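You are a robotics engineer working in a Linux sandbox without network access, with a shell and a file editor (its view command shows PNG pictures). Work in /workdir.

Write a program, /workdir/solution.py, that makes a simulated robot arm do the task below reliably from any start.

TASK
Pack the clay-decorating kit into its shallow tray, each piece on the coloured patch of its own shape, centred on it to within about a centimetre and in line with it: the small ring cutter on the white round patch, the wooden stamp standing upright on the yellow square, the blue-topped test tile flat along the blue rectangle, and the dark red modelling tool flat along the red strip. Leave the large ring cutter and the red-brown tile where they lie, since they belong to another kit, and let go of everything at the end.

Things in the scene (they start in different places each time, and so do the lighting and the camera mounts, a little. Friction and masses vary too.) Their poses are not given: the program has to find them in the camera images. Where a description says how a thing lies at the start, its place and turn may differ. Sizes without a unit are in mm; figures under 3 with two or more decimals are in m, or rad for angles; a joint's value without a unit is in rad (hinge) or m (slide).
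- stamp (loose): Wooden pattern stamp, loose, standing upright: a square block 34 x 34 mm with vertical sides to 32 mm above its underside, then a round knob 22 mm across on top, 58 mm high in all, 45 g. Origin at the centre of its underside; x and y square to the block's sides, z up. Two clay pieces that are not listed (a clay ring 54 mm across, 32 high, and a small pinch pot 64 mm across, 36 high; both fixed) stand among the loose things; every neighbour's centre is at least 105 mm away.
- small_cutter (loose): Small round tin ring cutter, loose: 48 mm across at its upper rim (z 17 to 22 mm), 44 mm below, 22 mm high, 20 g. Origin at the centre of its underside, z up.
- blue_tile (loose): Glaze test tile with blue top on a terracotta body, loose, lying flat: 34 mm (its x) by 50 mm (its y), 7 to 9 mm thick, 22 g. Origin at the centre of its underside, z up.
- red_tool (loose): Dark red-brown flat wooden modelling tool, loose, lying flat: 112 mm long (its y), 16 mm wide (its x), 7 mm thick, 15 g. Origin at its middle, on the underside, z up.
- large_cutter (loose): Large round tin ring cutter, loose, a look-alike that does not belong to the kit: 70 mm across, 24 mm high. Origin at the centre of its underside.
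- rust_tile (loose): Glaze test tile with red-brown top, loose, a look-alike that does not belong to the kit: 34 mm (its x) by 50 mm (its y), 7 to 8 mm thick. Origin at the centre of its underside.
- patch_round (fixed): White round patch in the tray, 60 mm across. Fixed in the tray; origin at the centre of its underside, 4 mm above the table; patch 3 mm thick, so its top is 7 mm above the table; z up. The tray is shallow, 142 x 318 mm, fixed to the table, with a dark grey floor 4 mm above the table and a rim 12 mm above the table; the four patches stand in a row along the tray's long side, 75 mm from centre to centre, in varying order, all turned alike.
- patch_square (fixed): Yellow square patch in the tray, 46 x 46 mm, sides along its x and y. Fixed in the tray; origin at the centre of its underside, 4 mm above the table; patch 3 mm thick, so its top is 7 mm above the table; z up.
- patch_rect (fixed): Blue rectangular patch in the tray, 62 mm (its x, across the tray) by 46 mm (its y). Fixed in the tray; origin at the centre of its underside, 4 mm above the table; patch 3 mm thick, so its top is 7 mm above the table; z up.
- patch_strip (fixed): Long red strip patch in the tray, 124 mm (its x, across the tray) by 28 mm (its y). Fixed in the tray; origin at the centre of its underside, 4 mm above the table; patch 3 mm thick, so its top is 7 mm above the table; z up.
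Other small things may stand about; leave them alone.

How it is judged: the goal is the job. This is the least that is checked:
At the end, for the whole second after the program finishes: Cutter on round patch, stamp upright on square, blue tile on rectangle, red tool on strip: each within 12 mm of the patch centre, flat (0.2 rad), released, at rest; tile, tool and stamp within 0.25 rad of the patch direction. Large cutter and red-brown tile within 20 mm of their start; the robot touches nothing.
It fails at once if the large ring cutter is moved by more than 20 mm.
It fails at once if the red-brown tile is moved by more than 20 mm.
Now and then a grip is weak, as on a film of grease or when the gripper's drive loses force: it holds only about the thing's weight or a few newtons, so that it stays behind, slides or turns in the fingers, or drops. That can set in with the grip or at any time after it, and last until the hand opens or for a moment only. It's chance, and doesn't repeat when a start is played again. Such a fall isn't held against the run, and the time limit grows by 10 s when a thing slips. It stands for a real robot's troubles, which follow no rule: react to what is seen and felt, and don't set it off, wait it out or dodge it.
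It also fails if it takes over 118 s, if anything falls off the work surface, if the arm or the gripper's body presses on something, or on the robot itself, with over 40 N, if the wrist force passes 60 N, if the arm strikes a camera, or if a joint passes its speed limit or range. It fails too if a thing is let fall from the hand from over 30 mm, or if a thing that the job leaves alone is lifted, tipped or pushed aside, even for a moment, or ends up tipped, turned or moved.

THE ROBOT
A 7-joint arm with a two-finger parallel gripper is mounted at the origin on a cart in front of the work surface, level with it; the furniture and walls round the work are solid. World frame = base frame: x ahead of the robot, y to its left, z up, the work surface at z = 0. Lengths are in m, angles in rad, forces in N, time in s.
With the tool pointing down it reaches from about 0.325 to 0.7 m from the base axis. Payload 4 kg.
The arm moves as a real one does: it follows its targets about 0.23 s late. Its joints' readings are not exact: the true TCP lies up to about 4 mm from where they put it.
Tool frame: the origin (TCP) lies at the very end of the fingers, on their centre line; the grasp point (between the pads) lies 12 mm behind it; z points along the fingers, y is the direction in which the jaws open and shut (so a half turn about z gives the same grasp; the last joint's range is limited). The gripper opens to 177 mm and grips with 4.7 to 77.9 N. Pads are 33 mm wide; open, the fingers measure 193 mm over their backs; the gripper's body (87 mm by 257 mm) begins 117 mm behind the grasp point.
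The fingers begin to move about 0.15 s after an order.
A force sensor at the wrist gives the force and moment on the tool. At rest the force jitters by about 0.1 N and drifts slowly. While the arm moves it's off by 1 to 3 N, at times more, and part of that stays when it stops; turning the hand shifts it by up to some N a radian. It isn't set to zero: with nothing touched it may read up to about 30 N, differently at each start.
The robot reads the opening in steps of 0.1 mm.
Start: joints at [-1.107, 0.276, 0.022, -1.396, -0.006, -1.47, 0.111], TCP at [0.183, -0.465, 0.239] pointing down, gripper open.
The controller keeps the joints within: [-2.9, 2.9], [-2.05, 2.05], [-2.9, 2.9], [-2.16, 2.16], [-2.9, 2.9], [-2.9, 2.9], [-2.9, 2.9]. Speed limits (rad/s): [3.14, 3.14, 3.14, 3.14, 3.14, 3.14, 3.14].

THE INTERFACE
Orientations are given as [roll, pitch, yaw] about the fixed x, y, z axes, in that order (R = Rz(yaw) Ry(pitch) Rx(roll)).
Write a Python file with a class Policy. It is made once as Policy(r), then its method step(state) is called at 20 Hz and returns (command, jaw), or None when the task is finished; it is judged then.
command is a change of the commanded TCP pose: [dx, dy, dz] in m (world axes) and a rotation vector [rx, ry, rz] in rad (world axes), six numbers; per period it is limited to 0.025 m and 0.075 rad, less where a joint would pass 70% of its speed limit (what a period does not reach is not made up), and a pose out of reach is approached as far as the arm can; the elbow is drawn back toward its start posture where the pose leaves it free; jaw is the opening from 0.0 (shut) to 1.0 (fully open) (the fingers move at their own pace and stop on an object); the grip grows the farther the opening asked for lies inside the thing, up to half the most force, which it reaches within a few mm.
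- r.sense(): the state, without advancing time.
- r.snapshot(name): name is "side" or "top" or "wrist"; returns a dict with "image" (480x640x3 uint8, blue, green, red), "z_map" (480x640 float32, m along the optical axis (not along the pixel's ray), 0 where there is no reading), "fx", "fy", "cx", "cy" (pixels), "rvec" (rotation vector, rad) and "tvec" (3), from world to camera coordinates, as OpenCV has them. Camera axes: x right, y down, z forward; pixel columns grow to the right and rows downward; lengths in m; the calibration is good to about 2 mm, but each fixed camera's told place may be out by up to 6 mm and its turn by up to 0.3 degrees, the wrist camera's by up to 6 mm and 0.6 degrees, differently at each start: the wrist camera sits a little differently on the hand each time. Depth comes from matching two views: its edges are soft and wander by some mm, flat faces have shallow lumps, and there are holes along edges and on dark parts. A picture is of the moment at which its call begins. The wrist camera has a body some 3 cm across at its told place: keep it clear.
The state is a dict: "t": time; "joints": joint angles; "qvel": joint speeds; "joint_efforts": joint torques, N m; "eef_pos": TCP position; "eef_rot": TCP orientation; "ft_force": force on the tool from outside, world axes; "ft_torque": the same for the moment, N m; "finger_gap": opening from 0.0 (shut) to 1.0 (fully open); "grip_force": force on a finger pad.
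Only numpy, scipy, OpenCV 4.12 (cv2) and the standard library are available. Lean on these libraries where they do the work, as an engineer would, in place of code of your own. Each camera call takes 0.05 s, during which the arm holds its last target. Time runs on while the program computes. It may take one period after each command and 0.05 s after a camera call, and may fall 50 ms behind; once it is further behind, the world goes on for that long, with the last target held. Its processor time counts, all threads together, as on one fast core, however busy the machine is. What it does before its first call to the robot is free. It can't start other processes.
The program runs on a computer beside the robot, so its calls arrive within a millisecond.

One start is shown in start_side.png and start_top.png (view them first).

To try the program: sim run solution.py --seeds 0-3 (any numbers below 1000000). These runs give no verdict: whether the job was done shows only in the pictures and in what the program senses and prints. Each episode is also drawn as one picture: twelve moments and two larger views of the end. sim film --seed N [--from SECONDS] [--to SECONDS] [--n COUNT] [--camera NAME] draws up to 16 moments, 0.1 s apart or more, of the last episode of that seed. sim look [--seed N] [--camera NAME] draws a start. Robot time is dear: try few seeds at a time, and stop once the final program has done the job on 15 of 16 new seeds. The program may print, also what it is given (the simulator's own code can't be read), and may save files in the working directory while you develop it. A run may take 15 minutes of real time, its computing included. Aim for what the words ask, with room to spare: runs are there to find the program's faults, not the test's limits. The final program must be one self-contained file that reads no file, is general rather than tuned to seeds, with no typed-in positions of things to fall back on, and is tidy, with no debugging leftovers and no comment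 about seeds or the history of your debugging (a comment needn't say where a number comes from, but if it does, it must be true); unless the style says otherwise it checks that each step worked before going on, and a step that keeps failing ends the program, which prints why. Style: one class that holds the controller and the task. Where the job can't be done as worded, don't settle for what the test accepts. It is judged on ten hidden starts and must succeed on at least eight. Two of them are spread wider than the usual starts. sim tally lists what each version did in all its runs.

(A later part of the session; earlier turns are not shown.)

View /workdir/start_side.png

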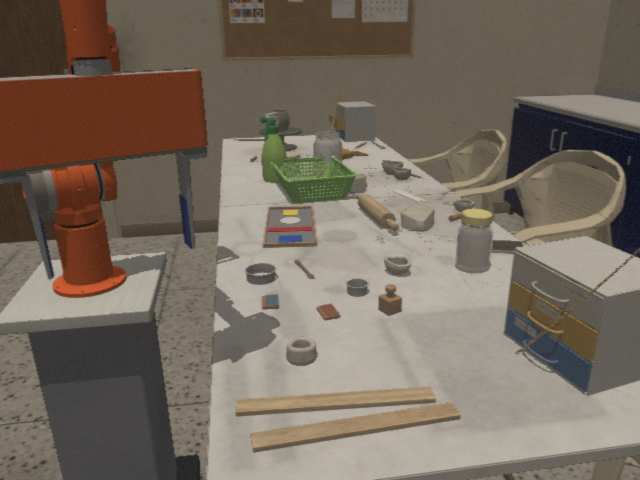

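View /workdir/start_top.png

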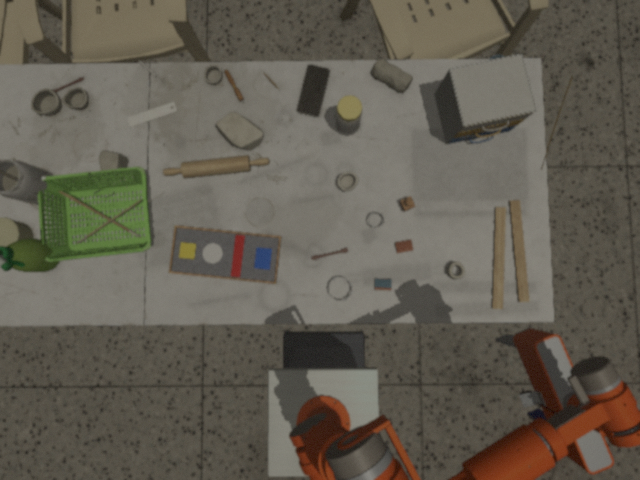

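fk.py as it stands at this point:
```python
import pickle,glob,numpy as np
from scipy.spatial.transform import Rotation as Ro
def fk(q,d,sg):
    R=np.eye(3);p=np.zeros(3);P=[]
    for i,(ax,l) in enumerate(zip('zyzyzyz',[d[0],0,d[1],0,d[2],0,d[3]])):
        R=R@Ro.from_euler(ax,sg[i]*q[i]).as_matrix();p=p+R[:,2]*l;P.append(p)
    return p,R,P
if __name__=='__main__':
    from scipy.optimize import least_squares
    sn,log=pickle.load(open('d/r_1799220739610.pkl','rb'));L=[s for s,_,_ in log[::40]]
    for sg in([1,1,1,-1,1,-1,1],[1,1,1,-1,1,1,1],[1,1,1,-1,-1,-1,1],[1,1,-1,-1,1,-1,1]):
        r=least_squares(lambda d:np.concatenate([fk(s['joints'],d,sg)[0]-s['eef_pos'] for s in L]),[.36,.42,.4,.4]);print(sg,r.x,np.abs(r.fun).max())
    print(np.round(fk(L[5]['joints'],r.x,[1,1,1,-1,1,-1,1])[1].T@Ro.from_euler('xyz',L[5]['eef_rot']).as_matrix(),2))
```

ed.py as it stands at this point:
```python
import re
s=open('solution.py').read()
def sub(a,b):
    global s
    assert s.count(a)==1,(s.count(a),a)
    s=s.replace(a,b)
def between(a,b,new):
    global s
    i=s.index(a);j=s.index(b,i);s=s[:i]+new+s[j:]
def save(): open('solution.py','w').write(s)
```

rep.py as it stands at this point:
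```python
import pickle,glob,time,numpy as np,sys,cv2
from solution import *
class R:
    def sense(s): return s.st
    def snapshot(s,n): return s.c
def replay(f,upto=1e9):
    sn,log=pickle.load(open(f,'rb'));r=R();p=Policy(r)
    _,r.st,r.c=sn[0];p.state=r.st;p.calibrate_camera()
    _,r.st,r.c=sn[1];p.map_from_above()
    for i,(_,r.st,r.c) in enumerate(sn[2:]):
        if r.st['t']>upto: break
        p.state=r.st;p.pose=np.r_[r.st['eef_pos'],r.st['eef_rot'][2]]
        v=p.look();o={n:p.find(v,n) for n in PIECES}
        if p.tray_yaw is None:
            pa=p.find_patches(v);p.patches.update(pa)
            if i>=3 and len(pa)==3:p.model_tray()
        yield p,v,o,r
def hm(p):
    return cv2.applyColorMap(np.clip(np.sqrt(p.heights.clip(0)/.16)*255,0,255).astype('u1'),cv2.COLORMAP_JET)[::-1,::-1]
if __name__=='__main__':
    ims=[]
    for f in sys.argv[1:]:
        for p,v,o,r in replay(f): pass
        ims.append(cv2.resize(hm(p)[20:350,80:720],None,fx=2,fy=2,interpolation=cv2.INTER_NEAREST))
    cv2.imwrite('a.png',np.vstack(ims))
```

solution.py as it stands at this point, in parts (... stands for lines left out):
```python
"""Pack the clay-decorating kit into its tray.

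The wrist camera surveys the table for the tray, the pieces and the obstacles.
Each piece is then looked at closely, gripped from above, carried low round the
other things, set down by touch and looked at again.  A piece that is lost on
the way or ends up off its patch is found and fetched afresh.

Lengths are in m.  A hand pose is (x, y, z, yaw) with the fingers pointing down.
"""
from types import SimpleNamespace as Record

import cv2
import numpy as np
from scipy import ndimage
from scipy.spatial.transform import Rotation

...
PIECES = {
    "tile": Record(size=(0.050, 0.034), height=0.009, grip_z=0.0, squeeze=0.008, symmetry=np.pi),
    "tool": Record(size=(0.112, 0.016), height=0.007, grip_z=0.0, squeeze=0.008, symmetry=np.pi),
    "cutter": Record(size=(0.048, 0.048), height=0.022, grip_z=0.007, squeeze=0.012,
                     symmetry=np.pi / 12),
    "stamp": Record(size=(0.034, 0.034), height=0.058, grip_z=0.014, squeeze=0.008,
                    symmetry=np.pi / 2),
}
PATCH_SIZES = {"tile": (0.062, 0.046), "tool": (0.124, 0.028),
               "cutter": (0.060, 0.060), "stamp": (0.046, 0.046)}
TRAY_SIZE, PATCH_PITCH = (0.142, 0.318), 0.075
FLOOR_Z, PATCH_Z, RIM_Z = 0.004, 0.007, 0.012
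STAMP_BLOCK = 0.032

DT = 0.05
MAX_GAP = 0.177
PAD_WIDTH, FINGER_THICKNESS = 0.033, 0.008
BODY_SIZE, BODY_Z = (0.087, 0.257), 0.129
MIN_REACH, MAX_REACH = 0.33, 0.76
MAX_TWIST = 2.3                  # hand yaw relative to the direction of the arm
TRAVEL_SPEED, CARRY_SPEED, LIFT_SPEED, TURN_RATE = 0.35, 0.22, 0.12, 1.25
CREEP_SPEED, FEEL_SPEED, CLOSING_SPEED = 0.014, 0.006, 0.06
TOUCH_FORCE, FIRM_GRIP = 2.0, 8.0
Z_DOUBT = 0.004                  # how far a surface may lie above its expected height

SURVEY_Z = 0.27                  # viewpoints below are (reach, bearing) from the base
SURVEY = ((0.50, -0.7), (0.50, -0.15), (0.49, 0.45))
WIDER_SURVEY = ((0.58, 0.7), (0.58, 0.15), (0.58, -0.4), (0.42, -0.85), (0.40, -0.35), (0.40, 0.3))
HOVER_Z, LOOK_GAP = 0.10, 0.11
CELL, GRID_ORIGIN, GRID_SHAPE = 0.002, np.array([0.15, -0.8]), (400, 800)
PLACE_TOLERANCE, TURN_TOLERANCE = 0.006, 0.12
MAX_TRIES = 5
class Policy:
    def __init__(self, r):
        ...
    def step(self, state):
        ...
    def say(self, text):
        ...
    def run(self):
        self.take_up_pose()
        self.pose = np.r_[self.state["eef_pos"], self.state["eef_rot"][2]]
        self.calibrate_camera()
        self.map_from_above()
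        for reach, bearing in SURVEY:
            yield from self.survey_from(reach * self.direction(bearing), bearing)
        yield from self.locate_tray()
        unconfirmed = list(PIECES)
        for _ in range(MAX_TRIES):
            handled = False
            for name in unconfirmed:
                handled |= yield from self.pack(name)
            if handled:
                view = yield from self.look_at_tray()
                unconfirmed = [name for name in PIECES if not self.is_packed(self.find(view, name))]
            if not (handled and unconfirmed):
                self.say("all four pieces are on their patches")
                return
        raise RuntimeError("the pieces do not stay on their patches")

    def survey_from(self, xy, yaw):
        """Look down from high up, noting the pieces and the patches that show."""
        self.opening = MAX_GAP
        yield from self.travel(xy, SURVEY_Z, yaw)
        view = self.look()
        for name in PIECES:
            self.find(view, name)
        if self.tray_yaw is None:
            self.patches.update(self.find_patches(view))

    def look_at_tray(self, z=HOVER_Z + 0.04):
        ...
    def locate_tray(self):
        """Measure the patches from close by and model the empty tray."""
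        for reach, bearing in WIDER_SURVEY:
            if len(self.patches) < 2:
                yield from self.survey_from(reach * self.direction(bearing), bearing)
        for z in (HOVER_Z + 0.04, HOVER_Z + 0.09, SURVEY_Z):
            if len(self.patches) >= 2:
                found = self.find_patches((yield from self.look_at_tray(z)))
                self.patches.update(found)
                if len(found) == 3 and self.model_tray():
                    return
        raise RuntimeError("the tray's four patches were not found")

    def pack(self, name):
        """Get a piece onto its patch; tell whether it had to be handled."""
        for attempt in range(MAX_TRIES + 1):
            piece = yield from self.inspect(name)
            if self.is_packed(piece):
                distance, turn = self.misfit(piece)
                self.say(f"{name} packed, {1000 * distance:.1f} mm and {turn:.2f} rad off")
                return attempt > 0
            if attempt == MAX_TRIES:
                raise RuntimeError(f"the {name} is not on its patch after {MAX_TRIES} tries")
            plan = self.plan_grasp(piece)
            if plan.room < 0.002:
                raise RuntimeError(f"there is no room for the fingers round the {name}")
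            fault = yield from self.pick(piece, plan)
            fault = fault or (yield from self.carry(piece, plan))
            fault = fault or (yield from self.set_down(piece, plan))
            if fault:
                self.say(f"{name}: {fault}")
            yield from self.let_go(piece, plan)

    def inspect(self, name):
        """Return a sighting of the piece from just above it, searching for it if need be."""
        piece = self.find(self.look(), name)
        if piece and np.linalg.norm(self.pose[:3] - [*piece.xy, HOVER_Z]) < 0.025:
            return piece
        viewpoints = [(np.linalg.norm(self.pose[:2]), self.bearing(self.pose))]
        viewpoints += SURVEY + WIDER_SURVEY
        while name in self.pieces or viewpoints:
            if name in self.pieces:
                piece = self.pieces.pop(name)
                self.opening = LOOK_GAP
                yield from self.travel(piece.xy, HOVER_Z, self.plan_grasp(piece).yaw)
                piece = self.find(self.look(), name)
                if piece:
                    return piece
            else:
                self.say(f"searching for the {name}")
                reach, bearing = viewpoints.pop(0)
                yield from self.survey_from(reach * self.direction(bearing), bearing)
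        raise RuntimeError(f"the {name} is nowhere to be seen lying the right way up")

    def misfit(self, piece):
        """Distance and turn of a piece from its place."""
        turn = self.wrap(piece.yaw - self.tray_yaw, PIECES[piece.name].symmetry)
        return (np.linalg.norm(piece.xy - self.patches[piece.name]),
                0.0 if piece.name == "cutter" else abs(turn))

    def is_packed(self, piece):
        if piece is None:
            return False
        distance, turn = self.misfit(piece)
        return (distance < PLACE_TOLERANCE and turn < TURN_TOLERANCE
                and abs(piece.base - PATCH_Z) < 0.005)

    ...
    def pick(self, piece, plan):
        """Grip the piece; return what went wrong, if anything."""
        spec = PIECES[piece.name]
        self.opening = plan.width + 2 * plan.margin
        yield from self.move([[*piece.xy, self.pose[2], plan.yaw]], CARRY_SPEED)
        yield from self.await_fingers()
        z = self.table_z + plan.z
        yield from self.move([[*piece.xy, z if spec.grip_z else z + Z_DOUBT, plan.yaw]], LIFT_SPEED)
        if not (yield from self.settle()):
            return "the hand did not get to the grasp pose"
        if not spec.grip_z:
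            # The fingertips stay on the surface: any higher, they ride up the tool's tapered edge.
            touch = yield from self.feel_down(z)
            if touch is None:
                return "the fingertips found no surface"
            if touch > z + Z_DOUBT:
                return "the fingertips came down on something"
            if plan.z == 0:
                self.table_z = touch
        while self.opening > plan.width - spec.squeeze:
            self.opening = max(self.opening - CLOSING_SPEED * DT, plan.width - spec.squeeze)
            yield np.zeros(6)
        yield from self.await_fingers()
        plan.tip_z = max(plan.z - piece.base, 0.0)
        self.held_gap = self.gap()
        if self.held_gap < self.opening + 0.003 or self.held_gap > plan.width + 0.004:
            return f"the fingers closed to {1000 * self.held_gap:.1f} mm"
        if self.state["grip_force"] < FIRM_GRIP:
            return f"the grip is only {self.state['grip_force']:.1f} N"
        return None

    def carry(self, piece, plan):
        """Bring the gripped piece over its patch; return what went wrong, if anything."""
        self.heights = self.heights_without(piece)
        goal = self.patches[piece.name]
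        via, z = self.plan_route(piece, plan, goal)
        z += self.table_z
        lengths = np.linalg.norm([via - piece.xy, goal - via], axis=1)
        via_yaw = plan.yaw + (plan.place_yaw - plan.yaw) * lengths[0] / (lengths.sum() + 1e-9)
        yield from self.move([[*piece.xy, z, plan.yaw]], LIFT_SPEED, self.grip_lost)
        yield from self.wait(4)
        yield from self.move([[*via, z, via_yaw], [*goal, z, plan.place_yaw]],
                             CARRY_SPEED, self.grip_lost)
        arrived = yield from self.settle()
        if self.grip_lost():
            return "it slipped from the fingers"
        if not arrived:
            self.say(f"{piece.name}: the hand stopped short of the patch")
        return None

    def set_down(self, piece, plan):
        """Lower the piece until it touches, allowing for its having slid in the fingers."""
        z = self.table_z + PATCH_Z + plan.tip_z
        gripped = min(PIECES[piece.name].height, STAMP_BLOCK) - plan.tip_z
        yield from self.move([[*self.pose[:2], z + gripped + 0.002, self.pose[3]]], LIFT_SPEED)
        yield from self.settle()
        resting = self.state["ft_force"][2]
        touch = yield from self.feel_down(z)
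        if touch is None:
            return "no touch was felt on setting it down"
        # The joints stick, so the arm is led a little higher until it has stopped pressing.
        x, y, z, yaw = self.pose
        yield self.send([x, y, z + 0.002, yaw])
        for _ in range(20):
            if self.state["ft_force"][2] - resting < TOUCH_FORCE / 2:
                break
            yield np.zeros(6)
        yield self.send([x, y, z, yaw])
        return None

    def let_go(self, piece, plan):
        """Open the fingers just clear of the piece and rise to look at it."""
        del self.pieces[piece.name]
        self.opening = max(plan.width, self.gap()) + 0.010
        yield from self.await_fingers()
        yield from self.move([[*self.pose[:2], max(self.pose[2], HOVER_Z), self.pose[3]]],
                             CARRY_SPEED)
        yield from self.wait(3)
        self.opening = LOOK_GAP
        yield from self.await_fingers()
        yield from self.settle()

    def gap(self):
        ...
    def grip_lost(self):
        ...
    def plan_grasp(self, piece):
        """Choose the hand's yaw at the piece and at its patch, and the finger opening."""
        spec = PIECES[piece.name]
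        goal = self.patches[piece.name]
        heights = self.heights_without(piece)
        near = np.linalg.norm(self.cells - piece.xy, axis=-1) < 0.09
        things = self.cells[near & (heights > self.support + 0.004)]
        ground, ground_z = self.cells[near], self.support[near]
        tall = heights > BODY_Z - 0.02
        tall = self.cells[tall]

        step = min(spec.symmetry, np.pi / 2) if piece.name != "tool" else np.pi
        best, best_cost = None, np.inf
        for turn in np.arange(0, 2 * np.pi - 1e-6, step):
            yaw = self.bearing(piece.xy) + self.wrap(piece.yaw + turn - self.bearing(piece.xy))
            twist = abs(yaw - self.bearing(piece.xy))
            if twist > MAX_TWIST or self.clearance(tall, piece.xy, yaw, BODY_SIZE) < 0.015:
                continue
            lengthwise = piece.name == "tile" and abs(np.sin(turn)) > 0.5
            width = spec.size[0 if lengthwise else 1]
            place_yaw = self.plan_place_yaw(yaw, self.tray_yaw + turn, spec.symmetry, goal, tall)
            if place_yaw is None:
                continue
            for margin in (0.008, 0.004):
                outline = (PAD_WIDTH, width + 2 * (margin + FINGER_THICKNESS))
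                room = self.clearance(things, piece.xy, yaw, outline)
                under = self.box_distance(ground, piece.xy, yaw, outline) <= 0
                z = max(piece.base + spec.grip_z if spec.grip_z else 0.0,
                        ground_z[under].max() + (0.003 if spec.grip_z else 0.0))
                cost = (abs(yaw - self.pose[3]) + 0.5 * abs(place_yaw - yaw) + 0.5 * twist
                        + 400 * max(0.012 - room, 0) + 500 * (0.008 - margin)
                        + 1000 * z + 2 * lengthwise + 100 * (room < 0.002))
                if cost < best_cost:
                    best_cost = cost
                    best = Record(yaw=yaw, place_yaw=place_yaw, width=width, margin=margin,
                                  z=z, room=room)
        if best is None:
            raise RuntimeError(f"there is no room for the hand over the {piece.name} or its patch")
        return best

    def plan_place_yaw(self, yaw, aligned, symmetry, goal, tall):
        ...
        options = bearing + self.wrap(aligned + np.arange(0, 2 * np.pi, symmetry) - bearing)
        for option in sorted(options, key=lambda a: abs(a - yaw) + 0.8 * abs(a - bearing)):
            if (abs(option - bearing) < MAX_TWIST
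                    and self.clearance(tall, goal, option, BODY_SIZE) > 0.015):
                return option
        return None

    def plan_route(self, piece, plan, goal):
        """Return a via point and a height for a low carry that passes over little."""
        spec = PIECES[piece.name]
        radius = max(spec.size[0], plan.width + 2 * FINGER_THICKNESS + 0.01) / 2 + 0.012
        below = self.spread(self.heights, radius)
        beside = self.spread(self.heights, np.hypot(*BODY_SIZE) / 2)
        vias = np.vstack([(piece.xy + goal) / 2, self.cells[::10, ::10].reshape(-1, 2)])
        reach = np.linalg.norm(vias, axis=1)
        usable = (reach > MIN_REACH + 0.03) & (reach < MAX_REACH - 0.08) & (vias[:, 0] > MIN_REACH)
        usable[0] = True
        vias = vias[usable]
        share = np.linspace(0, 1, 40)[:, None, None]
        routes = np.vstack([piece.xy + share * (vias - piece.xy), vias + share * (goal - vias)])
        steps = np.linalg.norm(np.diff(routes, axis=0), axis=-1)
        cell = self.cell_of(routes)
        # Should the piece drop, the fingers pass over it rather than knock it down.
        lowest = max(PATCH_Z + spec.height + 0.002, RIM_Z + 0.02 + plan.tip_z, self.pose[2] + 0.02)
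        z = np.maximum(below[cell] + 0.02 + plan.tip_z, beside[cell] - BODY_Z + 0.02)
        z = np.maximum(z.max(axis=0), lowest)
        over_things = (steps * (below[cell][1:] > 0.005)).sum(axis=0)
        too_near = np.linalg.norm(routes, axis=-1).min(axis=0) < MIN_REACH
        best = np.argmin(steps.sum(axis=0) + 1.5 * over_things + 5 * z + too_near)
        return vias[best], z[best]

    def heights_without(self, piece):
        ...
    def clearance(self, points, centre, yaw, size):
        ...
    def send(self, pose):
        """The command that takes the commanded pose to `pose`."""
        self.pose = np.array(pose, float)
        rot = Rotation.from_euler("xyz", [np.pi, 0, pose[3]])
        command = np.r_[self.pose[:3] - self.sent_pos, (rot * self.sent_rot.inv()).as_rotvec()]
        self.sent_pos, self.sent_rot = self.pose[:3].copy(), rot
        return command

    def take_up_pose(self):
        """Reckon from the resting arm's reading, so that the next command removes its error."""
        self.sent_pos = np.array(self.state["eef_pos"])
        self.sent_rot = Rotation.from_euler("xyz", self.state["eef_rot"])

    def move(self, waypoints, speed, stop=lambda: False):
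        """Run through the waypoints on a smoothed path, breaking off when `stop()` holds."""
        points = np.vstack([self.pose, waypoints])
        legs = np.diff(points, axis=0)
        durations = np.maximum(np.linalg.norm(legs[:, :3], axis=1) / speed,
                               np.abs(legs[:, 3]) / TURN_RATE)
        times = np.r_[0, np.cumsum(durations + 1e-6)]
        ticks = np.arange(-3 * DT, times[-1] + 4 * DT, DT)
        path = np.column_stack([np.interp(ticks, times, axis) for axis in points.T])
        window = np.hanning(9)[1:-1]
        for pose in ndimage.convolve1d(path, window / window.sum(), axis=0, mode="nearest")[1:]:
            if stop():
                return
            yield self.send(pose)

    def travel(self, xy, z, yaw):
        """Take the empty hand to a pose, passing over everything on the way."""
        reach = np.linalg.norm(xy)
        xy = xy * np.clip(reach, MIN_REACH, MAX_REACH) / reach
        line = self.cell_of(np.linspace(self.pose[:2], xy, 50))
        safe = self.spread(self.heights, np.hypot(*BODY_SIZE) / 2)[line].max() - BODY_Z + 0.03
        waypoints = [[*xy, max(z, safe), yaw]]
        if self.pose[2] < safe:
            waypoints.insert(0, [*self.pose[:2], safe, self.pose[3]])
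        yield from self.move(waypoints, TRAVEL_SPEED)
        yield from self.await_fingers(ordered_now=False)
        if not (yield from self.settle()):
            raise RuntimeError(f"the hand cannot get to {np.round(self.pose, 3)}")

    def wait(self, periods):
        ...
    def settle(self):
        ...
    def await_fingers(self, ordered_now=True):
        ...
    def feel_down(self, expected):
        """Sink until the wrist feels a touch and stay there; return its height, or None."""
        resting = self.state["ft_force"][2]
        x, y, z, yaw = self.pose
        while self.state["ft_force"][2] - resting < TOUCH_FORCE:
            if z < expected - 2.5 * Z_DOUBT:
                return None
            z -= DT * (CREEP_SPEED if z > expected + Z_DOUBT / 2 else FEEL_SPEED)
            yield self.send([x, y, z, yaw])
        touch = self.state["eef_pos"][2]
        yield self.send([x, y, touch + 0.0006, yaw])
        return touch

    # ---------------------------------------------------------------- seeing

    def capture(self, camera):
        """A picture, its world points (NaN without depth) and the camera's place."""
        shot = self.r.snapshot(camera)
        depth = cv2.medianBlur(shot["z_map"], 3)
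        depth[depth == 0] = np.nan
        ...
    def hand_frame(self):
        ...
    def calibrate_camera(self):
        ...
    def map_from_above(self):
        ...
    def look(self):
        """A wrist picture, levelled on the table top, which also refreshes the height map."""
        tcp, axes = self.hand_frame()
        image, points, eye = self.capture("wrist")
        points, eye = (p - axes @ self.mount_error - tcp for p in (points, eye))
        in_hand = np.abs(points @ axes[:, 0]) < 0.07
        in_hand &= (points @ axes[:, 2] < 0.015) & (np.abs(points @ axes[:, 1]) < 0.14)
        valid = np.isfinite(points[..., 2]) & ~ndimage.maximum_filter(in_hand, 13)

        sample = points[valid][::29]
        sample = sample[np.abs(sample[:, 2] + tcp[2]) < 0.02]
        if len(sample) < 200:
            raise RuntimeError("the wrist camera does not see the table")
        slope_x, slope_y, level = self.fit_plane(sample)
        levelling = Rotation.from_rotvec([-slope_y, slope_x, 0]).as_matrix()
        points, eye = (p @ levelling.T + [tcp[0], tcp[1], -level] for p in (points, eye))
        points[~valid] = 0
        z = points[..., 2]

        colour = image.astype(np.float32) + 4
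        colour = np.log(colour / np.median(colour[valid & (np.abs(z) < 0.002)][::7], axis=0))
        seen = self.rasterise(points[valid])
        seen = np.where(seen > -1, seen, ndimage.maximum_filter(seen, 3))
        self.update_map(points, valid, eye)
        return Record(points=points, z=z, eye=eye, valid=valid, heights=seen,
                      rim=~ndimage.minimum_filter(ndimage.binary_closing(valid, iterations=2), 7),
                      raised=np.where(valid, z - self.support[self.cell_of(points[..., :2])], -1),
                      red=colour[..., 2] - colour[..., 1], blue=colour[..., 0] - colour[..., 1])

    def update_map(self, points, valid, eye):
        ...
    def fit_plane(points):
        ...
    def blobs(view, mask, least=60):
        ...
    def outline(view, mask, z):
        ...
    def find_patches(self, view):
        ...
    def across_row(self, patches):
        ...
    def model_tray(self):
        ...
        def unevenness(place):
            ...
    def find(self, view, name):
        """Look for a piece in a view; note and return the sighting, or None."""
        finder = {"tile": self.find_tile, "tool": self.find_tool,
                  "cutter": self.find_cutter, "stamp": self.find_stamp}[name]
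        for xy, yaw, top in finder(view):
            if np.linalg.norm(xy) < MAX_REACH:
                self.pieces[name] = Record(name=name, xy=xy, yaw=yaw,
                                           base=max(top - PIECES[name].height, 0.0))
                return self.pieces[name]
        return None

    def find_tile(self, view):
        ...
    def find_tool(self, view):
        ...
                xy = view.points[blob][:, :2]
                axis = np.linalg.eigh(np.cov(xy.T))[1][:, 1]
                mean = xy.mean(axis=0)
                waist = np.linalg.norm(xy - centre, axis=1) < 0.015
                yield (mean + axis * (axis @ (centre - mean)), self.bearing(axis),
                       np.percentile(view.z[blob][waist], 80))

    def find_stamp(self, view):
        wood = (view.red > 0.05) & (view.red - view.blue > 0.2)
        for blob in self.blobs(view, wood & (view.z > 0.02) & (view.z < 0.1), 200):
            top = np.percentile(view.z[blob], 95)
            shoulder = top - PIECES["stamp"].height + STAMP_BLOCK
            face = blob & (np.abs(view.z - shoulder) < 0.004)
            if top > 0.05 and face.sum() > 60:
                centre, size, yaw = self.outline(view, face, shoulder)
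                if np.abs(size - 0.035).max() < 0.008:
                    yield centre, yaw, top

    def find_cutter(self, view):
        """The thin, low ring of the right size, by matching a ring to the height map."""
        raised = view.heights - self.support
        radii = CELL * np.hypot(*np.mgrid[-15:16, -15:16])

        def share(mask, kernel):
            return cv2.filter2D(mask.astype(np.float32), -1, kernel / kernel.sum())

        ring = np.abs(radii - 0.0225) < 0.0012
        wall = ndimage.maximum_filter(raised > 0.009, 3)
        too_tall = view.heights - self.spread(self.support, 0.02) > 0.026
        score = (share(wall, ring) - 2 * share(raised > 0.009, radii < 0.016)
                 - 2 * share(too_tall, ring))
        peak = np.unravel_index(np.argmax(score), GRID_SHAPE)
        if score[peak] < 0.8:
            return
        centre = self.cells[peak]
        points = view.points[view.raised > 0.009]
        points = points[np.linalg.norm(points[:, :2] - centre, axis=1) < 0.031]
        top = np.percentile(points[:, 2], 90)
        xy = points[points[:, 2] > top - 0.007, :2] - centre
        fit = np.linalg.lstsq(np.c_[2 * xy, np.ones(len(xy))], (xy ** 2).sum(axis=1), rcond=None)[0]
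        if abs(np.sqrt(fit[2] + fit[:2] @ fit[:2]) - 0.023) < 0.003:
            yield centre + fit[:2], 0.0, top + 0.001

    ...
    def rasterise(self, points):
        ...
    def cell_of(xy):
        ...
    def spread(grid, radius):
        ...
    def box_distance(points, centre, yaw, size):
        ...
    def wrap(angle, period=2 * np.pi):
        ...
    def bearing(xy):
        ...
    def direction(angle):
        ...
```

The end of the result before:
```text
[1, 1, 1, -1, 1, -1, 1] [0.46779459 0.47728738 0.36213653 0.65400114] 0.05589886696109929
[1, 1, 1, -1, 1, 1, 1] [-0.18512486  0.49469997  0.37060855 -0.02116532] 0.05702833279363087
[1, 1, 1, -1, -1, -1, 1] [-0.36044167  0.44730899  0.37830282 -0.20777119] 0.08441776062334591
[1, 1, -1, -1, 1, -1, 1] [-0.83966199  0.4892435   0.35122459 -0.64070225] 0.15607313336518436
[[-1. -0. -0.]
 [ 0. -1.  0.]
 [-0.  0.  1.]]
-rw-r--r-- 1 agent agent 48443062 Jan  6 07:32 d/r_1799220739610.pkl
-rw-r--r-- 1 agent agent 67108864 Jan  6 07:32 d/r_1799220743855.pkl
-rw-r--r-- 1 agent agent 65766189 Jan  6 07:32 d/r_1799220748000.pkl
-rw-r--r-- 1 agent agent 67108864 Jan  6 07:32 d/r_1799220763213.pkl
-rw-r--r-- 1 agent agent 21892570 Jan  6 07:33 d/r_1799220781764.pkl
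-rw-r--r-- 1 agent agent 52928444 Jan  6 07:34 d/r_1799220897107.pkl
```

```bash
cd /workdir; cat > fk.py <<'E'
import pickle,glob,numpy as np
from scipy.spatial.transform import Rotation as Ro
SG=[1,1,1,-1,1,-1,1]
def frames(q):
    R=np.eye(3);o=[]
    for i,ax in enumerate('zyzyzyz'):
        R=R@Ro.from_euler(ax,SG[i]*q[i]).as_matrix();o.append(R)
    return o
if __name__=='__main__':
    L=[]
    for f in ('d/r_1799220739610.pkl','d/r_1799220748000.pkl','d/r_1799220897107.pkl'):
        L+=[s for s,_,_ in pickle.load(open(f,'rb'))[1][::20]]
    print(max(np.abs(frames(s['joints'])[-1].T@Ro.from_euler('xyz',s['eef_rot']).as_matrix()-np.diag([-1,-1,1])).max() for s in L))
    idx=[(0,0),(0,1),(0,2),(1,0),(1,2),(2,0),(2,1),(3,0),(3,2),(4,0),(4,1),(5,0),(5,2),(6,0),(6,1)]
    A=np.vstack([np.array([frames(s['joints'])[i][:,k] for i,k in idx]).T for s in L]);b=np.concatenate([s['eef_pos'] for s in L])
    w=np.linalg.lstsq(A,b,rcond=None)[0];print(dict(zip(idx,np.round(w,4).tolist())),np.abs(A@w-b).max())
    pickle.dump((idx,w),open('d/fk.pkl','wb'))
E
python3 fk.py
```

```text
8.938012219319993e-16
{(0, 0): 0.0, (0, 1): 0.0656, (0, 2): 0.2339, (1, 0): -0.0, (1, 2): 0.4486, (2, 0): 0.0, (2, 1): -0.0658, (3, 0): 0.0, (3, 2): 0.3753, (4, 0): -0.0, (4, 1): -0.0527, (5, 0): 0.0, (5, 2): 0.3888, (6, 0): -0.0, (6, 1): 0.0} 1.6653345369377348e-15
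```

```bash
cd /workdir; cat > ik.py <<'E'
from fk import *
idx,w=pickle.load(open('d/fk.pkl','rb'))
def kin(q):
    F=frames(q);off=np.zeros((7,3))
    for (i,k),x in zip(idx,w): off[i]+=F[i][:,k]*x
    P=np.cumsum(off,0);O=np.vstack([np.zeros(3),P[:-1]])
    ax=np.array([F[i][:,2 if i%2==0 else 1]*SG[i] for i in range(7)])
    return P[-1],F[-1]@np.diag([-1,-1,1]),np.vstack([np.cross(ax,P[-1]-O).T,ax.T]),P
q0=np.array([-1.107,.276,.022,-1.396,-.006,-1.47,.111]);lim=np.array([2.9,2.05,2.9,2.16,2.9,2.9,2.9])
def go(q,p,yaw,t,n=3):
    R=Ro.from_euler('xyz',[np.pi,t,yaw])
    for _ in range(n):
        x,Rx,J,P=kin(q);e=np.r_[p-x,(R*Ro.from_matrix(Rx).inv()).as_rotvec()];Ji=J.T@np.linalg.inv(J@J.T+1e-4*np.eye(6))
        q=np.clip(q+np.clip(Ji@e,-.3,.3)+.01*(np.eye(7)-Ji@J)@(q0-q),-lim,lim)
    return q,np.linalg.norm(e),P
for sg in(-1,1):
 for r in(.4,.48,.56,.64):
  for lean in (-2.3,-2.0,-1.7,-1.4,1.4,1.7,2.0,2.3):   # direction from TCP to wrist, from the bearing
    yaw=lean if sg>0 else (lean+2*np.pi)%(2*np.pi)-np.pi
    q=np.array([0,.3,0,-1.6,0,-1.2,-yaw]);p=np.array([r,0,.07]);q,e,P=go(q,p,yaw,0,30);m=9;dq=0
    for t in np.linspace(0,1.19,25):
        qq,e,P=go(q,p,yaw,sg*t);dq=max(dq,abs(qq-q).max()/.05);q=qq;m=min(m,(lim-abs(q)).min())
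    q,e,P=go(q,p-[0,0,.045],yaw,sg*t,6)
    print(sg,r,lean,'err %.3f margin %.2f speed %.1f'%(e,m,dq),np.round(q,2),'wrist r %.2f z %.2f'%(np.hypot(*P[4][:2]),P[4][2]))
E
python3 ik.py
```

```text
-1 0.4 -2.3 err 0.074 margin 0.00 speed 2.4 [-1.01  0.79  0.03 -2.16  1.27 -1.21 -2.9 ] wrist r 0.34 z 0.17
-1 0.4 -2.0 err 0.000 margin 0.07 speed 1.9 [-1.13  0.79  0.37 -2.04  0.9  -1.15 -2.68] wrist r 0.41 z 0.17
-1 0.4 -1.7 err 0.000 margin 0.15 speed 1.6 [-1.08  0.86  0.51 -1.83  0.64 -1.29 -2.48] wrist r 0.50 z 0.17
-1 0.4 -1.4 err 0.000 margin 0.15 speed 1.6 [-0.98  0.95  0.61 -1.61  0.43 -1.48 -2.36] wrist r 0.58 z 0.17
-1 0.4 1.4 err 0.000 margin 0.06 speed 1.6 [ 0.67  0.97  0.09 -1.67 -0.65 -1.63  2.88] wrist r 0.58 z 0.17
-1 0.4 1.7 err 0.057 margin 0.00 speed 1.7 [ 0.79  0.88  0.09 -1.95 -0.81 -1.46  2.9 ] wrist r 0.50 z 0.17
-1 0.4 2.0 err 0.076 margin 0.00 speed 2.0 [ 1.12  0.86 -0.15 -2.16 -0.92 -1.16  2.9 ] wrist r 0.42 z 0.17
-1 0.4 2.3 err 0.278 margin 0.00 speed 2.2 [ 1.64  1.   -0.58 -2.16 -0.97 -0.7   2.9 ] wrist r 0.41 z 0.19
-1 0.48 -2.3 err 0.004 margin 0.00 speed 2.3 [-1.11  0.78  0.38 -2.16  1.28 -0.98 -2.82] wrist r 0.36 z 0.17
-1 0.48 -2.0 err 0.000 margin 0.20 speed 1.6 [-1.15  0.84  0.58 -1.93  0.86 -1.05 -2.47] wrist r 0.47 z 0.17
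-1 0.48 -1.7 err 0.000 margin 0.35 speed 1.3 [-1.08  0.94  0.67 -1.67  0.57 -1.26 -2.27] wrist r 0.56 z 0.17
-1 0.48 -1.4 err 0.000 margin 0.35 speed 1.2 [-0.95  1.06  0.75 -1.4   0.36 -1.52 -2.18] wrist r 0.65 z 0.17
-1 0.48 1.4 err 0.000 margin 0.26 speed 1.3 [ 0.69  1.09 -0.07 -1.41 -0.65 -1.65  2.68] wrist r 0.65 z 0.17
-1 0.48 1.7 err 0.000 margin 0.18 speed 1.4 [ 0.78  0.96 -0.04 -1.74 -0.84 -1.44  2.77] wrist r 0.56 z 0.17
-1 0.48 2.0 err 0.044 margin 0.03 speed 1.7 [ 0.82  0.86  0.01 -2.07 -1.1  -1.29  2.9 ] wrist r 0.47 z 0.17
-1 0.48 2.3 err 0.176 margin 0.00 speed 2.3 [ 1.21  0.91 -0.4  -2.16 -1.34 -0.89  2.9 ] wrist r 0.42 z 0.18
-1 0.56 -2.3 err 0.000 margin 0.09 speed 2.0 [-1.22  0.85  0.73 -2.06  1.18 -0.73 -2.59] wrist r 0.42 z 0.17
-1 0.56 -2.0 err 0.000 margin 0.36 speed 1.3 [-1.16  0.93  0.78 -1.78  0.73 -0.95 -2.24] wrist r 0.53 z 0.17
-1 0.56 -1.7 err 0.000 margin 0.57 speed 1.1 [-1.03  1.04  0.8  -1.47  0.47 -1.26 -2.09] wrist r 0.63 z 0.17
-1 0.56 -1.4 err 0.000 margin 0.59 speed 1.1 [-0.87  1.18  0.85 -1.13  0.29 -1.61 -2.02] wrist r 0.72 z 0.17
-1 0.56 1.4 err 0.000 margin 0.45 speed 1.0 [ 0.65  1.23 -0.17 -1.1  -0.65 -1.71  2.49] wrist r 0.72 z 0.17
-1 0.56 1.7 err 0.000 margin 0.39 speed 1.1 [ 0.78  1.09 -0.2  -1.49 -0.8  -1.41  2.57] wrist r 0.63 z 0.17
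-1 0.56 2.0 err 0.000 margin 0.24 speed 1.4 [ 0.88  0.97 -0.22 -1.85 -1.06 -1.16  2.74] wrist r 0.53 z 0.17
-1 0.56 2.3 err 0.113 margin 0.00 speed 2.1 [ 0.9   0.88 -0.24 -2.16 -1.5  -1.01  2.9 ] wrist r 0.43 z 0.17
-1 0.64 -2.3 err 0.000 margin 0.21 speed 1.7 [-1.29  1.01  1.06 -1.94  0.82 -0.48 -2.18] wrist r 0.48 z 0.17
-1 0.64 -2.0 err 0.000 margin 0.54 speed 1.0 [-1.11  1.03  0.91 -1.61  0.57 -0.92 -2.02] wrist r 0.59 z 0.17
-1 0.64 -1.7 err 0.000 margin 0.83 speed 1.0 [-0.94  1.15  0.88 -1.23  0.37 -1.33 -1.93] wrist r 0.69 z 0.17
-1 0.64 -1.4 err 0.000 margin 0.79 speed 1.0 [-0.73  1.32  0.93 -0.73  0.21 -1.78 -1.89] wrist r 0.79 z 0.17
-1 0.64 1.4 err 0.000 margin 0.64 speed 0.8 [ 0.57  1.42 -0.2  -0.67 -0.69 -1.85  2.29] wrist r 0.79 z 0.17
-1 0.64 1.7 err 0.000 margin 0.56 speed 0.8 [ 0.73  1.22 -0.29 -1.2  -0.76 -1.44  2.38] wrist r 0.69 z 0.17
-1 0.64 2.0 err 0.000 margin 0.44 speed 1.1 [ 0.88  1.11 -0.4  -1.61 -0.95 -1.07  2.52] wrist r 0.59 z 0.17
-1 0.64 2.3 err 0.000 margin 0.19 speed 1.8 [ 1.09  1.14 -0.68 -1.94 -1.28 -0.61  2.83] wrist r 0.48 z 0.17
1 0.4 -2.3 err 0.061 margin 0.00 speed 2.5 [-0.89  0.82 -0.12 -2.16  1.31 -1.3   0.09] wrist r 0.33 z 0.17
1 0.4 -2.0 err 0.000 margin 0.10 speed 1.9 [-0.96  0.8   0.14 -2.    0.99 -1.27  0.37] wrist r 0.41 z 0.17
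1 0.4 -1.7 err 0.000 margin 0.17 speed 1.7 [-0.88  0.86  0.22 -1.77  0.78 -1.41  0.52] wrist r 0.50 z 0.17
1 0.4 -1.4 err 0.000 margin 0.17 speed 1.6 [-0.77  0.94  0.29 -1.54  0.6  -1.58  0.61] wrist r 0.58 z 0.17
1 0.4 1.4 err 0.000 margin 0.14 speed 1.7 [ 0.43  0.95  0.44 -1.74 -0.79 -1.79 -0.09] wrist r 0.58 z 0.17
1 0.4 1.7 err 0.000 margin 0.03 speed 1.8 [ 0.5   0.87  0.48 -2.02 -0.93 -1.67 -0.03] wrist r 0.50 z 0.17
1 0.4 2.0 err 0.087 margin 0.00 speed 1.9 [ 0.87  0.8   0.14 -2.16 -1.02 -1.33 -0.04] wrist r 0.44 z 0.18
1 0.4 2.3 err 0.354 margin 0.00 speed 2.1 [ 1.39  0.8  -0.32 -2.16 -1.14 -0.94 -0.01] wrist r 0.42 z 0.22
1 0.48 -2.3 err 0.000 margin 0.01 speed 2.2 [-0.96  0.78  0.18 -2.13  1.34 -1.1   0.28] wrist r 0.36 z 0.17
1 0.48 -2.0 err 0.000 margin 0.25 speed 1.6 [-0.92  0.83  0.26 -1.87  1.02 -1.22  0.53] wrist r 0.47 z 0.17
1 0.48 -1.7 err 0.000 margin 0.39 speed 1.3 [-0.84  0.92  0.32 -1.59  0.78 -1.4   0.69] wrist r 0.56 z 0.17
1 0.48 -1.4 err 0.000 margin 0.38 speed 1.3 [-0.73  1.03  0.37 -1.31  0.59 -1.63  0.77] wrist r 0.65 z 0.17
1 0.48 1.4 err 0.000 margin 0.35 speed 1.4 [ 0.43  1.03  0.35 -1.5  -0.87 -1.84 -0.27] wrist r 0.65 z 0.17
1 0.48 1.7 err 0.000 margin 0.24 speed 1.5 [ 0.49  0.92  0.37 -1.82 -1.02 -1.67 -0.21] wrist r 0.56 z 0.17
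1 0.48 2.0 err 0.000 margin 0.00 speed 1.7 [ 0.52  0.83  0.4  -2.13 -1.22 -1.54 -0.1 ] wrist r 0.47 z 0.17
1 0.48 2.3 err 0.236 margin 0.00 speed 2.2 [ 0.99  0.8  -0.15 -2.16 -1.41 -1.08 -0.  ] wrist r 0.43 z 0.20
1 0.56 -2.3 err 0.000 margin 0.15 speed 2.0 [-0.93  0.8   0.32 -1.99  1.35 -1.    0.44] wrist r 0.42 z 0.17
1 0.56 -2.0 err 0.000 margin 0.43 speed 1.4 [-0.88  0.88  0.36 -1.7   0.99 -1.17  0.7 ] wrist r 0.53 z 0.17
1 0.56 -1.7 err 0.000 margin 0.63 speed 1.1 [-0.79  1.    0.4  -1.38  0.75 -1.42  0.85] wrist r 0.63 z 0.17
1 0.56 -1.4 err 0.000 margin 0.63 speed 1.0 [-0.68  1.14  0.46 -1.03  0.56 -1.71  0.94] wrist r 0.72 z 0.17
1 0.56 1.4 err 0.000 margin 0.59 speed 1.1 [ 0.43  1.16  0.27 -1.19 -0.95 -1.89 -0.47] wrist r 0.72 z 0.17
1 0.56 1.7 err 0.000 margin 0.48 speed 1.2 [ 0.48  1.01  0.27 -1.58 -1.08 -1.66 -0.39] wrist r 0.63 z 0.17
1 0.56 2.0 err 0.000 margin 0.20 speed 1.5 [ 0.51  0.89  0.27 -1.94 -1.29 -1.48 -0.27] wrist r 0.53 z 0.17
1 0.56 2.3 err 0.089 margin 0.00 speed 2.1 [ 0.61  0.81  0.12 -2.16 -1.58 -1.27 -0.1 ] wrist r 0.45 z 0.18
1 0.64 -2.3 err 0.000 margin 0.32 speed 1.8 [-0.9   0.86  0.46 -1.83  1.29 -0.88  0.61] wrist r 0.48 z 0.17
1 0.64 -2.0 err 0.000 margin 0.63 speed 1.2 [-0.83  0.96  0.45 -1.5   0.93 -1.14  0.87] wrist r 0.59 z 0.17
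1 0.64 -1.7 err 0.000 margin 0.90 speed 0.8 [-0.74  1.11  0.48 -1.13  0.69 -1.45  1.02] wrist r 0.69 z 0.17
1 0.64 -1.4 err 0.000 margin 0.81 speed 0.8 [-0.6   1.31  0.58 -0.64  0.49 -1.85  1.14] wrist r 0.79 z 0.17
1 0.64 1.4 err 0.000 margin 0.77 speed 1.0 [ 0.44  1.34  0.2  -0.76 -1.02 -1.96 -0.74] wrist r 0.79 z 0.17
1 0.64 1.7 err 0.000 margin 0.76 speed 1.0 [ 0.48  1.12  0.18 -1.3  -1.11 -1.66 -0.59] wrist r 0.69 z 0.17
1 0.64 2.0 err 0.000 margin 0.43 speed 1.3 [ 0.51  0.97  0.16 -1.71 -1.31 -1.42 -0.45] wrist r 0.59 z 0.17
1 0.64 2.3 err 0.000 margin 0.10 speed 1.9 [ 0.48  0.86  0.14 -2.05 -1.65 -1.26 -0.26] wrist r 0.48 z 0.17
```

```bash
cd /workdir; cat > e5.py <<'E'
import ed
from ed import *
sub("Lengths are in m.  A hand pose is (x, y, z, yaw) with the fingers pointing down.",
"Lengths are in m.  A hand pose is (x, y, z, yaw, lean); with no lean the fingers\npoint down, and a lean turns the hand about the direction in which the jaws open.")
sub("the way or ends up off its patch is found and fetched afresh.","the way or ends up off its patch is found and fetched afresh; a stamp that has\nfallen over is first stood up again.")
sub("PATCH_SIZES = {",'''# A stamp on its side is gripped FALLEN_GRIP from its base; the size is taken about that point.
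FALLEN_STAMP = Record(size=(0.072, 0.034), height=0.034, grip_z=0.018, squeeze=0.008,
                      symmetry=np.pi)
FALLEN_GRIP, RIGHTING_LEAN = 0.022, 1.2
PATCH_SIZES = {''')
sub("""np.r_[self.state["eef_pos"], self.state["eef_rot"][2]]
        self.calib""","""np.r_[self.state["eef_pos"], self.state["eef_rot"][2], 0.0]
        self.calib""")
sub("""        for reach, bearing in SURVEY:
            yield from self.survey_from(reach * self.direction(bearing), bearing)
""","""        for reach, bearing in SURVEY:
            yield from self.survey_from(reach, bearing)
        yield from self.wait(4)
        self.take_up_pose()
""")
sub("def survey_from(self, xy, yaw):","def survey_from(self, reach, bearing):")
sub("self.travel(xy, SURVEY_Z, yaw)","self.travel(reach * self.direction(bearing), SURVEY_Z, bearing)")
sub("""                reach, bearing = viewpoints.pop(0)
                yield from self.survey_from(reach * self.direction(bearing), bearing)""","""                yield from self.survey_from(*viewpoints.pop(0))""")
sub("yield from self.survey_from(reach * self.direction(bearing), bearing)","yield from self.survey_from(reach, bearing)")
sub("""            fault = yield from self.pick(piece, plan)
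""","""            if piece.spec is FALLEN_STAMP:
                self.say("the stamp has fallen over; standing it up")
                self.plan_righting(piece, plan)
            fault = yield from self.pick(piece, plan)
""")
sub("is nowhere to be seen lying the right way up","is nowhere to be seen, or lies so that it cannot be packed")
sub("        if piece is None:\n            return False\n","        if piece is None or piece.spec is FALLEN_STAMP:\n            return False\n")
between("    def carry(","        resting = self.state[\"ft_force\"][2]\n        touch = yield",'''    def carry(self, piece, plan):
        """Bring the gripped piece over its goal; return what went wrong, if anything."""
        self.heights = self.heights_without(piece)
        via, z = self.plan_route(piece, plan)
        z += self.table_z
        lengths = np.linalg.norm([via - piece.xy, plan.goal - via], axis=1)
        via_yaw = plan.yaw + (plan.place_yaw - plan.yaw) * lengths[0] / (lengths.sum() + 1e-9)
        yield from self.move([self.pose_at(z=z)], LIFT_SPEED, self.grip_lost)
        yield from self.wait(4)
        yield from self.move([(*via, z, via_yaw, 0), (*plan.goal, z, plan.place_yaw, 0)],
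                             CARRY_SPEED, self.grip_lost)
        if plan.lean:
            yield from self.move([self.pose_at(lean=plan.lean)], CARRY_SPEED, self.grip_lost)
        if not (yield from self.settle()):
            self.say(f"{piece.name}: the hand stopped short of its goal")
        return "it slipped from the fingers" if self.grip_lost() else None

    def set_down(self, piece, plan):
        """Lower the piece until it touches; return what went wrong, if anything."""
        if plan.lean:   # The stamp comes down on the edge of its base and drops upright.
            z = FALLEN_GRIP * np.sin(RIGHTING_LEAN) + plan.tip_z * np.cos(RIGHTING_LEAN)
        else:
            z = PATCH_Z + plan.tip_z
        z += self.table_z
        may_have_slid = min(piece.spec.height, STAMP_BLOCK) - plan.tip_z
        yield from self.move([self.pose_at(z=z + may_have_slid + 0.002)], LIFT_SPEED)
        yield from self.settle()
''')
sub("""        x, y, z, yaw = self.pose
        yield self.send([x, y, z + 0.002, yaw])
""","""        z = self.pose[2]
        yield self.send(self.pose_at(z=z + 0.002))
""")
sub("""        yield self.send([x, y, z, yaw])
        return None
""","""        yield self.send(self.pose_at(z=z))
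        return None
""")
sub("""        yield from self.move([[*self.pose[:2], max(self.pose[2], HOVER_Z), self.pose[3]]],
                             CARRY_SPEED)
        yield from self.wait(3)
        self.opening = LOOK_GAP
        yield from self.await_fingers()
        yield from self.settle()
""","""        yield from self.move([self.pose_at(z=max(self.pose[2], HOVER_Z))], CARRY_SPEED)
        if self.pose[4]:
            yield from self.move([self.pose_at(lean=0.0)], CARRY_SPEED)
        yield from self.wait(3)
        self.opening = LOOK_GAP
        yield from self.settle(ROUGHLY)
        yield from self.await_fingers(delay=0)
""")
sub("self.move([[*piece.xy, self.pose[2], plan.yaw]], CARRY_SPEED)\n        yield from self.await_fingers()","self.move([(*piece.xy, self.pose[2], plan.yaw, 0)], CARRY_SPEED)\n        yield from self.await_fingers(delay=0)")
sub("self.move([[*piece.xy, z if spec.grip_z else z + Z_DOUBT, plan.yaw]], LIFT_SPEED)","self.move([self.pose_at(z=z if spec.grip_z else z + Z_DOUBT)], LIFT_SPEED)")
sub('''        spec = PIECES[piece.name]
        goal = self.patches[piece.name]
        heights = self.heights_without(piece)
        near = np.linalg.norm(self.cells - piece.xy, axis=-1) < 0.09
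        things = self.cells[near & (heights > self.support + 0.004)]
        ground, ground_z = self.cells[near], self.support[near]
        tall = heights > BODY_Z - 0.02
        tall = self.cells[tall]

        step = min(spec.symmetry, np.pi / 2) if piece.name != "tool" else np.pi
''','''        spec = piece.spec
        goal = self.patches[piece.name]
        heights = self.heights_without(piece)
        near = np.linalg.norm(self.cells - piece.xy, axis=-1) < 0.09
        occupied = heights > self.support + 0.004
        in_the_way = occupied & (heights > piece.base + 0.002)
        things = self.cells[near & in_the_way]
        ground = self.cells[near]
        ground_z = np.where(occupied & ~in_the_way, heights, self.support)[near]
        tall = self.cells[heights > BODY_Z - 0.02]

        step = np.pi / 2 if piece.name == "tile" else spec.symmetry
''')
sub("""best = Record(yaw=yaw, place_yaw=place_yaw, width=width, margin=margin,
                                  z=z, room=room)""","""best = Record(yaw=yaw, width=width, margin=margin, z=z, room=room,
                                  goal=goal, place_yaw=place_yaw, lean=0.0, tip_z=0.0)""")
sub("    def plan_route(self, piece, plan, goal):",'''    def plan_righting(self, piece, plan):
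        """Send a fallen stamp to a bare spot where the hand can lean over to stand it up."""
        heights = self.heights_without(piece)
        cells, heights = self.cells[heights > 0.004], heights[heights > 0.004]
        knob_ahead = np.cos(piece.yaw - plan.yaw) > 0
        # (distance from the spot along the lean, size, height allowed) for stamp, body and wrist;
        # with the knob behind, the camera ends up under the hand and needs room as well.
        zones = [(0.0, (0.13, 0.11), 0.004), (0.17, (0.20, 0.29), 0.019), (0.38, (0.26, 0.29), 0.06)]
        if not knob_ahead:
            zones.append((0.235, (0.10, 0.12), 0.009))
        zones = [(along, size, cells[heights > limit]) for along, size, limit in zones]

        # The arm has room to lean when it does so roughly across its own direction.
        options = []
        for reach, bearing, side in product((0.50, 0.54, 0.58, 0.62), np.arange(-0.7, 0.7, 0.07),
                                            (-1.85, -1.7, -1.55, 1.55, 1.7, 1.85)):
            spot = reach * self.direction(bearing)
            yaw = bearing + self.wrap(side + np.pi * knob_ahead)
            cost = np.linalg.norm(spot - piece.xy) + np.linalg.norm(spot - plan.goal)
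            options.append((cost + 0.15 * abs(yaw - plan.yaw), spot, yaw, bearing + side))
        for _, spot, yaw, heading in sorted(options, key=lambda option: option[0]):
            if all(self.clearance(things, spot + along * self.direction(heading), heading, size) > 0
                   for along, size, things in zones):
                plan.goal, plan.place_yaw = spot, yaw
                plan.lean = -RIGHTING_LEAN if knob_ahead else RIGHTING_LEAN
                return
        raise RuntimeError("there is no room to stand the stamp up")

    def plan_route(self, piece, plan):''')
sub('''passes over little."""
        spec = PIECES[piece.name]
''','''passes over little."""
        spec, goal = piece.spec, plan.goal
''')
sub("from types import","from itertools import product\nfrom types import")
sub('''        spec = PIECES[piece.name]
        self.opening''','''        spec = piece.spec
        self.opening''')
ed.s=ed.s.replace("PIECES[piece.name]","piece.spec")
between("    def send(","    def take_up_pose",'''    def pose_at(self, z=None, lean=None):
        """The pose aimed at, with another height or lean."""
        x, y, own_z, yaw, own_lean = self.pose
        return x, y, own_z if z is None else z, yaw, own_lean if lean is None else lean

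    def send(self, pose):
        """The command that takes the commanded pose to `pose`."""
        self.pose = np.array(pose, float)
        rot = Rotation.from_euler("xyz", [np.pi, pose[4], pose[3]])
        command = np.r_[self.pose[:3] - self.sent_pos, (rot * self.sent_rot.inv()).as_rotvec()]
        self.sent_pos, self.sent_rot = self.pose[:3].copy(), rot
        return command

''')
sub("""        durations = np.maximum(np.linalg.norm(legs[:, :3], axis=1) / speed,
                               np.abs(legs[:, 3]) / TURN_RATE)""","""        durations = np.max([np.linalg.norm(legs[:, :3], axis=1) / speed,
                            np.abs(legs[:, 3]) / TURN_RATE, np.abs(legs[:, 4]) / LEAN_RATE], axis=0)""")
sub("TRAVEL_SPEED, CARRY_SPEED, LIFT_SPEED, TURN_RATE = 0.35, 0.22, 0.12, 1.25","TRAVEL_SPEED, CARRY_SPEED, LIFT_SPEED = 0.35, 0.22, 0.12\nTURN_RATE, LEAN_RATE = 1.25, 0.8\nCLOSELY, ROUGHLY = 0.0035, 0.008   # how near its pose the resting hand must be")
between("        waypoints = [[*xy, max","    # ---------------------------------------------------------------- seeing",'''        waypoints = [(*xy, max(z, safe), yaw, 0)]
        if self.pose[2] < safe:
            waypoints.insert(0, self.pose_at(z=safe))
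        yield from self.move(waypoints, TRAVEL_SPEED)
        if not (yield from self.settle(ROUGHLY)):
            raise RuntimeError(f"the hand cannot get to {np.round(self.pose[:3], 3)}")
        yield from self.await_fingers(delay=0)

    def wait(self, periods):
        for _ in range(periods):
            yield np.zeros(6)

    def settle(self, tolerance=CLOSELY):
        """Let the arm come to rest, correcting any error that is left; tell whether it arrived."""
        for _ in range(3):
            yield from self.wait(4)
            for _ in range(20):
                before = self.state
                yield np.zeros(6)
                if (np.linalg.norm(self.state["eef_pos"] - before["eef_pos"]) < tolerance / 15
                        and np.abs(self.wrap(self.state["eef_rot"] - before["eef_rot"])).max() < 0.002):
                    break
            goal = self.pose
            error = np.r_[self.state["eef_pos"], self.state["eef_rot"][[2, 1]]] - goal
            error[3] = self.wrap(error[3])
            if np.linalg.norm(error[:3]) < tolerance and np.abs(error[3:]).max() < 0.02:
                return True
            self.take_up_pose()
            self.pose = goal + error
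            yield from self.move([goal], LIFT_SPEED)
        return False

    def await_fingers(self, delay=5):
        """Wait for the fingers to stop, first giving them `delay` periods to start."""
        yield from self.wait(delay)
        for _ in range(30):
            before = self.gap()
            yield np.zeros(6)
            if abs(self.gap() - before) < 0.0003:
                return

    def feel_down(self, expected):
        """Sink until the wrist feels a touch and stay there; return its height, or None."""
        resting = self.state["ft_force"][2]
        while self.state["ft_force"][2] - resting < TOUCH_FORCE:
            z = self.pose[2]
            if z < expected - 2.5 * Z_DOUBT:
                return None
            speed = CREEP_SPEED if z > expected + Z_DOUBT / 2 else FEEL_SPEED
            yield self.send(self.pose_at(z=z - speed * DT))
        touch = self.state["eef_pos"][2]
        yield self.send(self.pose_at(z=touch + 0.0006))
        return touch

''')
sub('''        for xy, yaw, top in finder(view):
            if np.linalg.norm(xy) < MAX_REACH:
                self.pieces[name] = Record(name=name, xy=xy, yaw=yaw,
                                           base=max(top - PIECES[name].height, 0.0))
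                return self.pieces[name]
        return None
''','''        forms = [(PIECES[name], finder)]
        if name == "stamp":
            forms.append((FALLEN_STAMP, self.find_fallen_stamp))
        for spec, finder in forms:
            for xy, yaw, top in finder(view):
                if np.linalg.norm(xy) < MAX_REACH:
                    self.pieces[name] = Record(name=name, spec=spec, xy=xy, yaw=yaw,
                                               base=max(top - spec.height, 0.0))
                    return self.pieces[name]
        return None
''')
between("    def find_stamp","    def find_cutter",'''    def wooden_blobs(self, view):
        wood = (view.red > 0.05) & (view.red - view.blue > 0.2)
        return self.blobs(view, wood & (view.z > 0.019) & (view.z < 0.1), 200)

    def find_stamp(self, view):
        for blob in self.wooden_blobs(view):
            top = np.percentile(view.z[blob], 95)
            shoulder = top - PIECES["stamp"].height + STAMP_BLOCK
            for band in (0.004, 0.008):   # the wider band suits a stamp that stands askew
                face = blob & (np.abs(view.z - shoulder) < band)
                if top > 0.05 and face.sum() > 60:
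                    centre, size, yaw = self.outline(view, face, shoulder)
                    if np.abs(size - 0.035).max() < 0.008:
                        yield centre, yaw, top

    def find_fallen_stamp(self, view):
        """The grip point of a stamp on its side, and the direction of its knob."""
        for blob in self.wooden_blobs(view):
            top = np.percentile(view.z[blob], 75)
            upper = blob & (view.z > top - 0.014)
            centre, size, yaw = self.outline(view, upper, top - 0.004)
            if 0.028 < top < 0.056 and np.abs(size - (0.056, 0.035)).max() < 0.009:
                xy = view.points[upper][:, :2]
                along = xy @ self.direction(yaw)
                if along.mean() > np.percentile(along, [1, 99]).mean():   # the block is bulkier
                    yaw += np.pi
                yield centre + (FALLEN_GRIP - size[0] / 2) * self.direction(yaw), yaw, top

''')
ed.s=ed.s.replace("view.rim","view.border").replace("rim=~ndimage","border=~ndimage")
save()
E
python3 e5.py; cat > t1.py <<'E'
from rep import *
for p,v,o,r in replay('d/r_1799220748000.pkl'):
    q=o['stamp']
    if r.st['t']>70:
        print(round(r.st['t'],1),q and (q.spec is FALLEN_STAMP,np.round(q.xy,4),round(q.yaw,2),round(q.base,4)))
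        if q and q.spec is FALLEN_STAMP:
            t=time.process_time();pl=p.plan_grasp(q)
            try:p.plan_righting(q,pl)
            except RuntimeError as e:print(e)
            print('   ',round(time.process_time()-t,2),{k:np.round(x,3).tolist() for k,x in vars(pl).items()})
E
python3 t1.py
```

```text
72.2 None
72.3 None
74.8 (False, array([0.6289, 0.0338]), np.float64(0.15), 0.0)
82.3 (True, array([0.5263, 0.0671]), np.float64(3.03), np.float64(0.0073))
there is no room to stand the stamp up
    0.19 {'yaw': -0.112, 'width': 0.034, 'margin': 0.008, 'z': 0.025, 'room': 1.0, 'goal': [0.512, 0.091], 'place_yaw': -0.152, 'lean': 0.0, 'tip_z': 0.0}
83.8 (True, array([0.5261, 0.0663]), np.float64(2.93), np.float64(0.0072))
there is no room to stand the stamp up
    0.2 {'yaw': -0.216, 'width': 0.034, 'margin': 0.008, 'z': 0.025, 'room': 1.0, 'goal': [0.512, 0.091], 'place_yaw': -0.152, 'lean': 0.0, 'tip_z': 0.0}
86.7 None
89.2 (True, array([0.5259, 0.0656]), np.float64(2.94), np.float64(0.007))
    0.13 {'yaw': -0.202, 'width': 0.034, 'margin': 0.008, 'z': 0.025, 'room': 1.0, 'goal': [0.557, -0.16], 'place_yaw': -1.83, 'lean': 1.2, 'tip_z': 0.0}
91.7 (True, array([0.5276, 0.0676]), np.float64(2.97), np.float64(0.0068))
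    0.14 {'yaw': -0.167, 'width': 0.034, 'margin': 0.008, 'z': 0.025, 'room': 0.056, 'goal': [0.557, -0.16], 'place_yaw': -1.83, 'lean': 1.2, 'tip_z': 0.0}
93.9 None
96.5 (True, array([0.5263, 0.0667]), np.float64(2.89), np.float64(0.007))
    0.13 {'yaw': -0.252, 'width': 0.034, 'margin': 0.008, 'z': 0.025, 'room': 1.0, 'goal': [0.557, -0.16], 'place_yaw': -1.83, 'lean': 1.2, 'tip_z': 0.0}
99.1 None
101.7 None
103.9 (True, array([0.5242, 0.0656]), np.float64(2.91), np.float64(0.0074))
    0.15 {'yaw': -0.232, 'width': 0.034, 'margin': 0.008, 'z': 0.025, 'room': 1.0, 'goal': [0.557, -0.16], 'place_yaw': -1.83, 'lean': 1.2, 'tip_z': 0.0}
106.4 (True, array([0.5274, 0.0661]), np.float64(3.03), np.float64(0.007))
    0.14 {'yaw': -0.116, 'width': 0.034, 'margin': 0.008, 'z': 0.025, 'room': 1.0, 'goal': [0.557, -0.16], 'place_yaw': -1.83, 'lean': 1.2, 'tip_z': 0.0}
```

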